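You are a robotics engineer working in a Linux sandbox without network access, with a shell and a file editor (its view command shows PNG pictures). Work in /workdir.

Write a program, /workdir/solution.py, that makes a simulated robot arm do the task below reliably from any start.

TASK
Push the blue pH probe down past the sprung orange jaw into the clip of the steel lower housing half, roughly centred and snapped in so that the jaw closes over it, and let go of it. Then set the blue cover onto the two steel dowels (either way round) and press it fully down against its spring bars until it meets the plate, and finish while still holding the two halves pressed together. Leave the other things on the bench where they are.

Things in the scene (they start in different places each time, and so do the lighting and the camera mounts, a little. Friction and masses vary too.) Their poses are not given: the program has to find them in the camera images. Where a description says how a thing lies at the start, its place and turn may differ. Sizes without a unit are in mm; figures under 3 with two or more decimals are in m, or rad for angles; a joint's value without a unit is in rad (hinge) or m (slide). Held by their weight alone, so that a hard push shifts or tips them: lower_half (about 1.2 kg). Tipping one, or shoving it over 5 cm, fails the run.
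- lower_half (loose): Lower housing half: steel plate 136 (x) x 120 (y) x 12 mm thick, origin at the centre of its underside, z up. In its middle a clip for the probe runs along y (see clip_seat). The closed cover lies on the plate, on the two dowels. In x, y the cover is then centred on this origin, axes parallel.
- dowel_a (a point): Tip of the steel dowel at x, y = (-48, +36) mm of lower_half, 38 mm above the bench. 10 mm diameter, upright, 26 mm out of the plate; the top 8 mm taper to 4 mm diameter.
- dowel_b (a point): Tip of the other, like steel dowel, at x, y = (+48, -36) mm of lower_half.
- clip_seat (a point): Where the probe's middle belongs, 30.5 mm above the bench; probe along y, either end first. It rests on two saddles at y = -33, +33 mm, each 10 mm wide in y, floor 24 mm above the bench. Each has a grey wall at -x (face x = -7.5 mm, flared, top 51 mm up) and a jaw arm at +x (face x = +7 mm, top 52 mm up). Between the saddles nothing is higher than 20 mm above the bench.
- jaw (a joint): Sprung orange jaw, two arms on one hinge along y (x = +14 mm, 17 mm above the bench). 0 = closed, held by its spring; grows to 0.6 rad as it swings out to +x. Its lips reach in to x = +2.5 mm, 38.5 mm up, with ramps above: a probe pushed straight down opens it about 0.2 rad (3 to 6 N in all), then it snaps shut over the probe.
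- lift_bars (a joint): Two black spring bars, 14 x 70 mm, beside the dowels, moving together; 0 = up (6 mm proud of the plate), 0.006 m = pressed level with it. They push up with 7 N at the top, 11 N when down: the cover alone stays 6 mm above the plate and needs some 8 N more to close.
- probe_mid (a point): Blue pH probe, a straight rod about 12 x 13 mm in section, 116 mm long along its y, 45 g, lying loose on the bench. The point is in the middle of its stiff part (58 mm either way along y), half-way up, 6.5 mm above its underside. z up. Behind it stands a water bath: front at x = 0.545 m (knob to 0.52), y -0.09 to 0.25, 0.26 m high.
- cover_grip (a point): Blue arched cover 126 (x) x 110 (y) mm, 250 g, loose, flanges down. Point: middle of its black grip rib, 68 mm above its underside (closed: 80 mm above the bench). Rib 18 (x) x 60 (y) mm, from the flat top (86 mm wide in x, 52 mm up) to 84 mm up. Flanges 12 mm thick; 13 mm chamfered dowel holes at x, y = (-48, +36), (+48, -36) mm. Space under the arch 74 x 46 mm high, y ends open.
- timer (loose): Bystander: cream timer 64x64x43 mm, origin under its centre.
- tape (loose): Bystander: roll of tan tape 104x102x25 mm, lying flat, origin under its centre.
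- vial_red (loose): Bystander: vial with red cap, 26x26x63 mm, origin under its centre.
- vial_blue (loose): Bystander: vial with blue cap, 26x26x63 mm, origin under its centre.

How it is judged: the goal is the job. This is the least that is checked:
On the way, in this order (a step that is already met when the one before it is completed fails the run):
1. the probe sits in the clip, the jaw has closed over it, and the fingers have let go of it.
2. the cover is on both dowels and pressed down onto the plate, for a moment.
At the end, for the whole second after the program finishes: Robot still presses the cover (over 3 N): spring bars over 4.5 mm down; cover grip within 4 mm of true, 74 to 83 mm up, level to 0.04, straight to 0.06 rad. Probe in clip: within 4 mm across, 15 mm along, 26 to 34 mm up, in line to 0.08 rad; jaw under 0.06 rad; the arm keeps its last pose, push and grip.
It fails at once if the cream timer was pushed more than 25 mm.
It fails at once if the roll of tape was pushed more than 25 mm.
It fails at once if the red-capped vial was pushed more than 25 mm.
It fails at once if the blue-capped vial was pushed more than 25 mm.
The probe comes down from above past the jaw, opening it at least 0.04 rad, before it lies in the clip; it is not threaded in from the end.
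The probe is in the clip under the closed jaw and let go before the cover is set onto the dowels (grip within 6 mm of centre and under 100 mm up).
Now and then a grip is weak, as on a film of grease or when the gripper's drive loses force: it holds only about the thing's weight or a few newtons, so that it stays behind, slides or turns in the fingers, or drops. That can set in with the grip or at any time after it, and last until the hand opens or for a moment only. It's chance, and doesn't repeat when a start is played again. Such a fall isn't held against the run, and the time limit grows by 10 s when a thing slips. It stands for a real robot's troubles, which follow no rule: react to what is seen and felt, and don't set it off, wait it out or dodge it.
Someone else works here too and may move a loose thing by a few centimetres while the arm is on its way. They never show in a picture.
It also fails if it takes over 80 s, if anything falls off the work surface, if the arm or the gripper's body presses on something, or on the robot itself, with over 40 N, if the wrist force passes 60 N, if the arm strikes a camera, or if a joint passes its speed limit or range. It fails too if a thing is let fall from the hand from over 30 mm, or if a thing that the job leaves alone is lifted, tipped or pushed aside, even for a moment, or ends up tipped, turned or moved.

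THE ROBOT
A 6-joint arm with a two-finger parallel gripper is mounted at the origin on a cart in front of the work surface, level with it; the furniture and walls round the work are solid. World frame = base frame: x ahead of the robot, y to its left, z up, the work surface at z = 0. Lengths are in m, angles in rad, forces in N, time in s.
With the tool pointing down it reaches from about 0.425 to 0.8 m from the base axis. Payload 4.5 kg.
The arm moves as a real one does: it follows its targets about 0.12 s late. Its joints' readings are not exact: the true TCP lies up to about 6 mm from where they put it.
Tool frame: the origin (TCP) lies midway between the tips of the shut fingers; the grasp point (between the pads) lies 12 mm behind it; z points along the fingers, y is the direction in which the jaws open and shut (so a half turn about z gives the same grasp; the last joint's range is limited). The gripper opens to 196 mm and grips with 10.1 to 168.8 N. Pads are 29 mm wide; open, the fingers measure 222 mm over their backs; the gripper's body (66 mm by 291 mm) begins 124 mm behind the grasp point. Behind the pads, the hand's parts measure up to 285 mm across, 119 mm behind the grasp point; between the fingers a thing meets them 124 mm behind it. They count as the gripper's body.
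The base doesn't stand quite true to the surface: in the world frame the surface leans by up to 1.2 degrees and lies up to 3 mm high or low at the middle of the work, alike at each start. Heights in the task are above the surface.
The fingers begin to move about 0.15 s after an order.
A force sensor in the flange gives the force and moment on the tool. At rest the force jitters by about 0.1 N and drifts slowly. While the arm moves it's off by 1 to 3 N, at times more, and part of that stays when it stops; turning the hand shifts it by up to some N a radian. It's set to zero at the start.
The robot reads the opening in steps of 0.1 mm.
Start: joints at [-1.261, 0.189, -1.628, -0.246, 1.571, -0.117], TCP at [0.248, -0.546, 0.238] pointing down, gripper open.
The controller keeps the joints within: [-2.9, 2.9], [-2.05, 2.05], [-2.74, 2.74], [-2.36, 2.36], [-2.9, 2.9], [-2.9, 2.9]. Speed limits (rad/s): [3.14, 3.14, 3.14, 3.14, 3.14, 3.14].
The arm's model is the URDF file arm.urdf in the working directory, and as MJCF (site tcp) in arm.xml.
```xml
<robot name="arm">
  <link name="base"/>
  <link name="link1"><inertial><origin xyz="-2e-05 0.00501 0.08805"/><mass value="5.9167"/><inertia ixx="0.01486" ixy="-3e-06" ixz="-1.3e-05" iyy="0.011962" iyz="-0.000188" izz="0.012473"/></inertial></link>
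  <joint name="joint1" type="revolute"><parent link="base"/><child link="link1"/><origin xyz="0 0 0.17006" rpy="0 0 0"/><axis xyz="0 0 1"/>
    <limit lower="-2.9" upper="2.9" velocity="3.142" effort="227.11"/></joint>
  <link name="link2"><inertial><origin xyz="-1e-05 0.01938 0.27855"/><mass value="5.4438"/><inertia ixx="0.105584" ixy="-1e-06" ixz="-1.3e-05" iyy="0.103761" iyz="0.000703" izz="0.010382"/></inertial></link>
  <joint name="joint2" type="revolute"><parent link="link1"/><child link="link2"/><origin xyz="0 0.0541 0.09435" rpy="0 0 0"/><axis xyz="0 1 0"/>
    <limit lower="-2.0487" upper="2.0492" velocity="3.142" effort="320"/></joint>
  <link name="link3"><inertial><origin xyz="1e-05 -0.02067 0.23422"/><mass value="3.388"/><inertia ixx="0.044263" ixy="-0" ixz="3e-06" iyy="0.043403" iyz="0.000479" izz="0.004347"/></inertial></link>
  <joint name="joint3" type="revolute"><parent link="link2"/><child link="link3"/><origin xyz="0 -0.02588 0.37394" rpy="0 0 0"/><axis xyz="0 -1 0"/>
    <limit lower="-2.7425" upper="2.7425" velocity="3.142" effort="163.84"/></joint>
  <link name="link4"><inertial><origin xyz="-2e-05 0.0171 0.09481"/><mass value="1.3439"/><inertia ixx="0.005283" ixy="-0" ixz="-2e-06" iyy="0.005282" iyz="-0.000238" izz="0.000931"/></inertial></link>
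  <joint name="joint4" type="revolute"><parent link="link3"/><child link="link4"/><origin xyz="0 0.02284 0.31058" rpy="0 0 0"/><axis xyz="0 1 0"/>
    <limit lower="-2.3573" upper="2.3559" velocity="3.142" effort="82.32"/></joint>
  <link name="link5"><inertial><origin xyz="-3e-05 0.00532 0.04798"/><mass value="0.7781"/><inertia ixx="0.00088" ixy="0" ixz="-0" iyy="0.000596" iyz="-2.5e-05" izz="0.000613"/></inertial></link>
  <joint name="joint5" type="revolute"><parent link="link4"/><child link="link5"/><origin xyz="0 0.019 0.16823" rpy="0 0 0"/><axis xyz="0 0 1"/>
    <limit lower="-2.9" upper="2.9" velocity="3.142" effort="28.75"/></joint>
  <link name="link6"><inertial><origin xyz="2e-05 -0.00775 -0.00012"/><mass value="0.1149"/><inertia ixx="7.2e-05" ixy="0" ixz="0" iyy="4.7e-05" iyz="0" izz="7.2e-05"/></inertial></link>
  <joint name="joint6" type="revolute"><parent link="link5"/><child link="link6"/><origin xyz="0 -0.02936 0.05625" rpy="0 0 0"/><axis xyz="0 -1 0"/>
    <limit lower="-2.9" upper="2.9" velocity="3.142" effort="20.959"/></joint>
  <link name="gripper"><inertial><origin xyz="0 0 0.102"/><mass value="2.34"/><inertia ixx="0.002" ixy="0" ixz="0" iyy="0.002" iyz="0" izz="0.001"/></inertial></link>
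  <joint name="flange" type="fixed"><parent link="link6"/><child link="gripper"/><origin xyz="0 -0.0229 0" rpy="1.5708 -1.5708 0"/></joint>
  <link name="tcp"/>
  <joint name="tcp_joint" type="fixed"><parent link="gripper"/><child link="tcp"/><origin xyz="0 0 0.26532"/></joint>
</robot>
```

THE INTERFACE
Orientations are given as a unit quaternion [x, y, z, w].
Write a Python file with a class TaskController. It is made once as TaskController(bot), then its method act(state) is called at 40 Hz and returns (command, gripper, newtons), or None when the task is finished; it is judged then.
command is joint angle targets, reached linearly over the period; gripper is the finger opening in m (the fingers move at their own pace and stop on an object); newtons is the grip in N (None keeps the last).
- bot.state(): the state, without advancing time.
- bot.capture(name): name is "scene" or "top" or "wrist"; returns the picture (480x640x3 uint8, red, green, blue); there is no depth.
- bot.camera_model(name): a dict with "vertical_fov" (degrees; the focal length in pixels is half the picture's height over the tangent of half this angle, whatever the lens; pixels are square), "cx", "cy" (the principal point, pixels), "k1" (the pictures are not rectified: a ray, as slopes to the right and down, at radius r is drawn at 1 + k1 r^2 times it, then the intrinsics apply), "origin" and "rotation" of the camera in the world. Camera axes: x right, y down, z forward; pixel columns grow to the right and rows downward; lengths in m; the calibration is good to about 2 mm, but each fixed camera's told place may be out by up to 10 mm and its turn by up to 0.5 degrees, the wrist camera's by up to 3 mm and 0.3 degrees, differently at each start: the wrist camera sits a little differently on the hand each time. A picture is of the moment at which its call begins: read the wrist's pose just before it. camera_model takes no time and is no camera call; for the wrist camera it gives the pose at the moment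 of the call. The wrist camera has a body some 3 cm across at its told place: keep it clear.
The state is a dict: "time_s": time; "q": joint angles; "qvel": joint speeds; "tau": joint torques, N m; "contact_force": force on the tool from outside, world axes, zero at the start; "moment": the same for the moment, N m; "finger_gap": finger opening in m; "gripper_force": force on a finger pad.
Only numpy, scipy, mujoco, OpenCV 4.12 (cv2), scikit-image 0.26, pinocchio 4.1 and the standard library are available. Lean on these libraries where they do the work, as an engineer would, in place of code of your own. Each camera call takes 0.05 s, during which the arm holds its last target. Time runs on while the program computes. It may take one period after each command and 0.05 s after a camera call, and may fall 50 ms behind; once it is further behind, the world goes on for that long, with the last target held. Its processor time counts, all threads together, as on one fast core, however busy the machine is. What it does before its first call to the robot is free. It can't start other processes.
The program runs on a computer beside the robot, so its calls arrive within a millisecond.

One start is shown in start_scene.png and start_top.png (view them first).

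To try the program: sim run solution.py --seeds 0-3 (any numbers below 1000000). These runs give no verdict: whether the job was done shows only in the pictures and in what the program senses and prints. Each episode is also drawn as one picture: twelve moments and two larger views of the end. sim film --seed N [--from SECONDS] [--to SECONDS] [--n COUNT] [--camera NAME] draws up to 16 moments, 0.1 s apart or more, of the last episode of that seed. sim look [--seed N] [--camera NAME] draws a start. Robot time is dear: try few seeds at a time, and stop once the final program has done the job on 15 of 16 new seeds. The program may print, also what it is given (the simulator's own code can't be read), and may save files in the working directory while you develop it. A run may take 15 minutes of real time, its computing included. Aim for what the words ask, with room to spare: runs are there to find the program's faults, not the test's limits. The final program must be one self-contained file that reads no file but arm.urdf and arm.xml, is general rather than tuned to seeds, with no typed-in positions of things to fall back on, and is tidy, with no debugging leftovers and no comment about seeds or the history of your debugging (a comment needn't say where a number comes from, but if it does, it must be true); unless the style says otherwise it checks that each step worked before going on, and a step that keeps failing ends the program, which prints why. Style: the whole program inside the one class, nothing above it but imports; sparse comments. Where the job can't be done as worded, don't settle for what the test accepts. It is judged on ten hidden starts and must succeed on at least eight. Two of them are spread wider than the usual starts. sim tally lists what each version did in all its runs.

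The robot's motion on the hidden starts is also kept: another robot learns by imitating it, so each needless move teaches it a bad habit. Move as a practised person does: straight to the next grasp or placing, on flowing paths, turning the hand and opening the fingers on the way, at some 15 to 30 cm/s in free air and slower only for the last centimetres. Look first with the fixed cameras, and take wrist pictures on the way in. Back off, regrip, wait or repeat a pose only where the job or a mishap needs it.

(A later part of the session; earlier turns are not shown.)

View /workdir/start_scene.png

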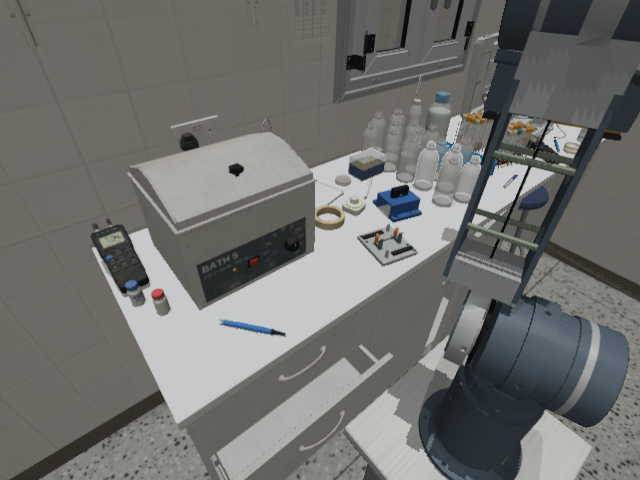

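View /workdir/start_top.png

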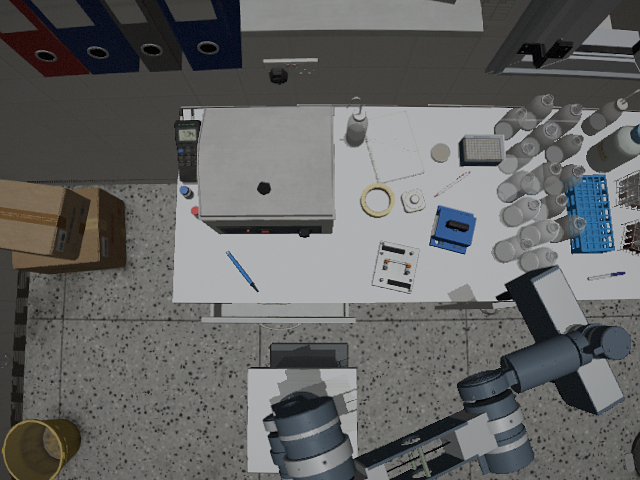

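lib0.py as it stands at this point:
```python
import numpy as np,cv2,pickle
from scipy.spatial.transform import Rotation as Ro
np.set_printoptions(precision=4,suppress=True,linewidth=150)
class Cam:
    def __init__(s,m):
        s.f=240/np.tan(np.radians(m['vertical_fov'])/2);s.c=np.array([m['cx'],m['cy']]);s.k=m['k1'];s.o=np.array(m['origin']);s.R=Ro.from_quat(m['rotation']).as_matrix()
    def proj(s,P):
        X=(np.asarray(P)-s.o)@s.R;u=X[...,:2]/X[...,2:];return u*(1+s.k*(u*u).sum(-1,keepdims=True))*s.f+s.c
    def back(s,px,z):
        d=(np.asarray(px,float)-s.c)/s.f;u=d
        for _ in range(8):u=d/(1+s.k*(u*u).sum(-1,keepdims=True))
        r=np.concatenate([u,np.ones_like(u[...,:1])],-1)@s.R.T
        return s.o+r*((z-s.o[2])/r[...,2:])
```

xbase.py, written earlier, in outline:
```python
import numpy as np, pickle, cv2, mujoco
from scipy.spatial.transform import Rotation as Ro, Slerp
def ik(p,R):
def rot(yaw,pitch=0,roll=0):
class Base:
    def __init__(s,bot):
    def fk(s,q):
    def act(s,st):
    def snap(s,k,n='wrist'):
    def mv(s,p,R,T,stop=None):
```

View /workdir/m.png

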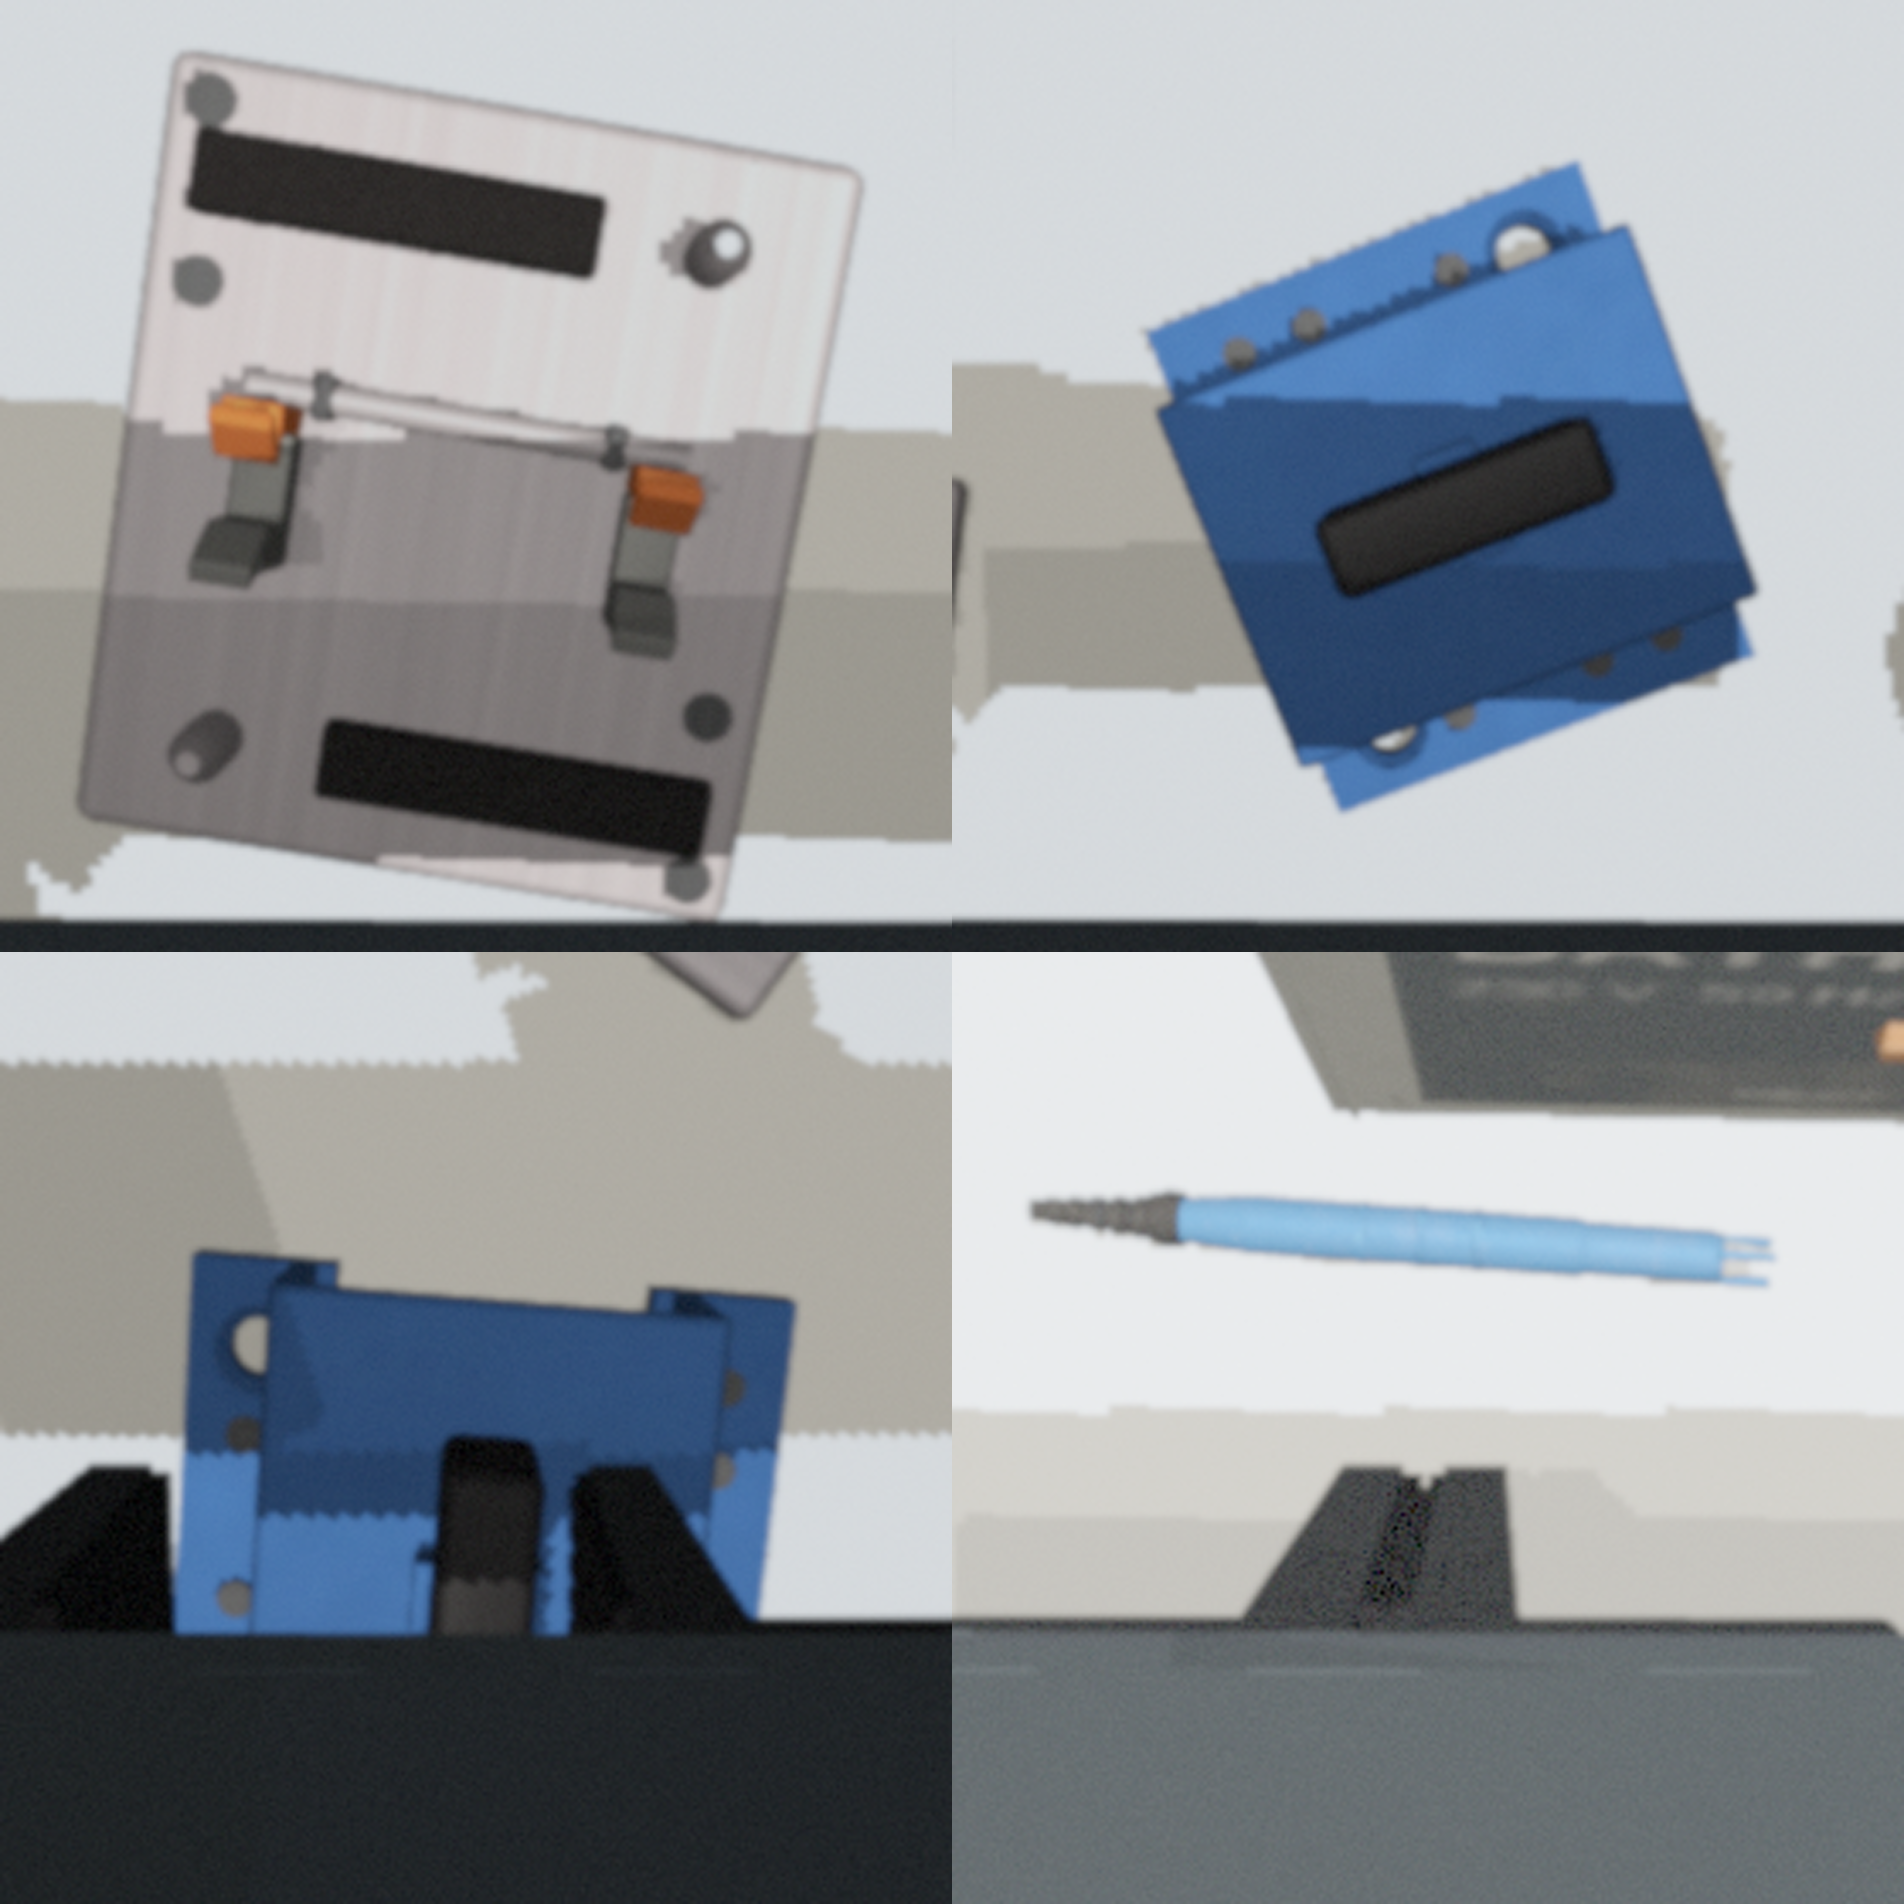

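```bash
cd /workdir; python - <<'E'
from lib0 import *
from xbase import *
D=pickle.load(open('d/p1.pkl','rb'))
b=Base.__new__(Base);b.m=mujoco.MjModel.from_xml_path('arm.xml');b.d=mujoco.MjData(b.m)
c=Cam(D['p3'][1]);f=lambda p:(np.array(p,float)+.5)/3.4-.5+[170,30]
for z0 in [0,.003]:
  C=c.back(f([[176,50],[865,172],[718,922],[76,815]]),.011+z0);print(np.linalg.norm(C-np.roll(C,1,0),axis=1))
o=C.mean(0);ex=(C[0]+C[1]-C[2]-C[3]);ex/=np.linalg.norm(ex);R=np.array([ex,[-ex[1],ex[0],0],[0,0,1]])
print(o,ex)
print((c.back(f([[201,127],[607,199],[594,280],[186,207],[326,718],[713,782],[700,860],[316,794]]),.018+z0)-o)@R.T*1e3)
print((c.back(f([[729,243],[187,764]]),.038+z0)-o)@R.T*1e3)
def tri(obs):
    A=0;B=0
    for k,px in obs:
        c=Cam(D[k][1]);d=c.back(px,0)-c.o;d/=np.linalg.norm(d);M=np.eye(3)-np.outer(d,d);A=A+M;B=B+M@c.o
    return np.linalg.solve(A,B)
print('knob',tri([('top',[299,241]),('scene',[312,250])]))
print('bottle',tri([('top',[1075/2,(362+150)/2]),('scene',[978/2,(715-400)/2])]),tri([('top',[1040/2,(347+150)/2]),('scene',[936/2,(692-400)/2])]),tri([('top',[1042/2,(268+150)/2]),('scene',[886/2,(688-400)/2])]))
print('bath base',Cam(D['r1'][1]).back([[275,146],[630,153]],.003))
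g=lambda k,r:cv2.resize((255*(D[k][0][r]/255)**.5).astype(np.uint8),None,fx=8,fy=8,interpolation=cv2.INTER_CUBIC)
A=np.hstack([g('p3',np.s_[235:310,20:130]),g('p3',np.s_[235:310,470:580])])
B=np.hstack([cv2.resize(D['top'][0][170:280,460:570],None,fx=8,fy=8,interpolation=cv2.INTER_CUBIC),cv2.resize(D['scene'][0][110:220,400:510],None,fx=8,fy=8,interpolation=cv2.INTER_CUBIC)])
cv2.imwrite('m.png',np.vstack([A,B])[...,::-1])
im,m,st=D['p3'];p,Rt=b.fk(st['q']);c=Cam(m)
print(c.proj(p+np.array([[.0145,s*y,z] for s in(-1,1) for y,z in[(.098,0),(.111,0),(.111,-.03)]])@Rt.T))
E
```

View /workdir/m.png

```text
[0.1341 0.118  0.1344 0.1188]
[0.1328 0.1168 0.133  0.1176]
[ 0.4816 -0.2664  0.014 ] [ 0.9853 -0.1709  0.    ]
[[ 53.9158  51.047    7.    ]
 [ 53.8414 -16.3212   7.    ]
 [ 40.7052 -16.4933   7.    ]
 [ 40.9487  51.7306   7.    ]
 [-39.7568  16.2966   7.    ]
 [-39.5182 -51.9323   7.    ]
 [-53.7372 -52.3476   7.    ]
 [-53.4279  16.0427   7.    ]]
[[ 48.1886 -35.5215  27.    ]
 [-46.9747  35.5308  27.    ]]
knob [ 0.5294 -0.0107  0.0896]
bottle [ 0.4594 -0.6684  0.167 ] [ 0.485  -0.59    0.2188] [ 0.5956 -0.6245  0.177 ]
bath base [[ 0.5517  0.2403  0.003 ]
 [ 0.5474 -0.0183  0.003 ]]
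[[104.4643 256.3356]
 [ 79.8167 256.3339]
 [ 47.8876 270.3598]
 [484.8083 255.9668]
 [509.8    255.9171]
 [533.5593 269.9839]]
```

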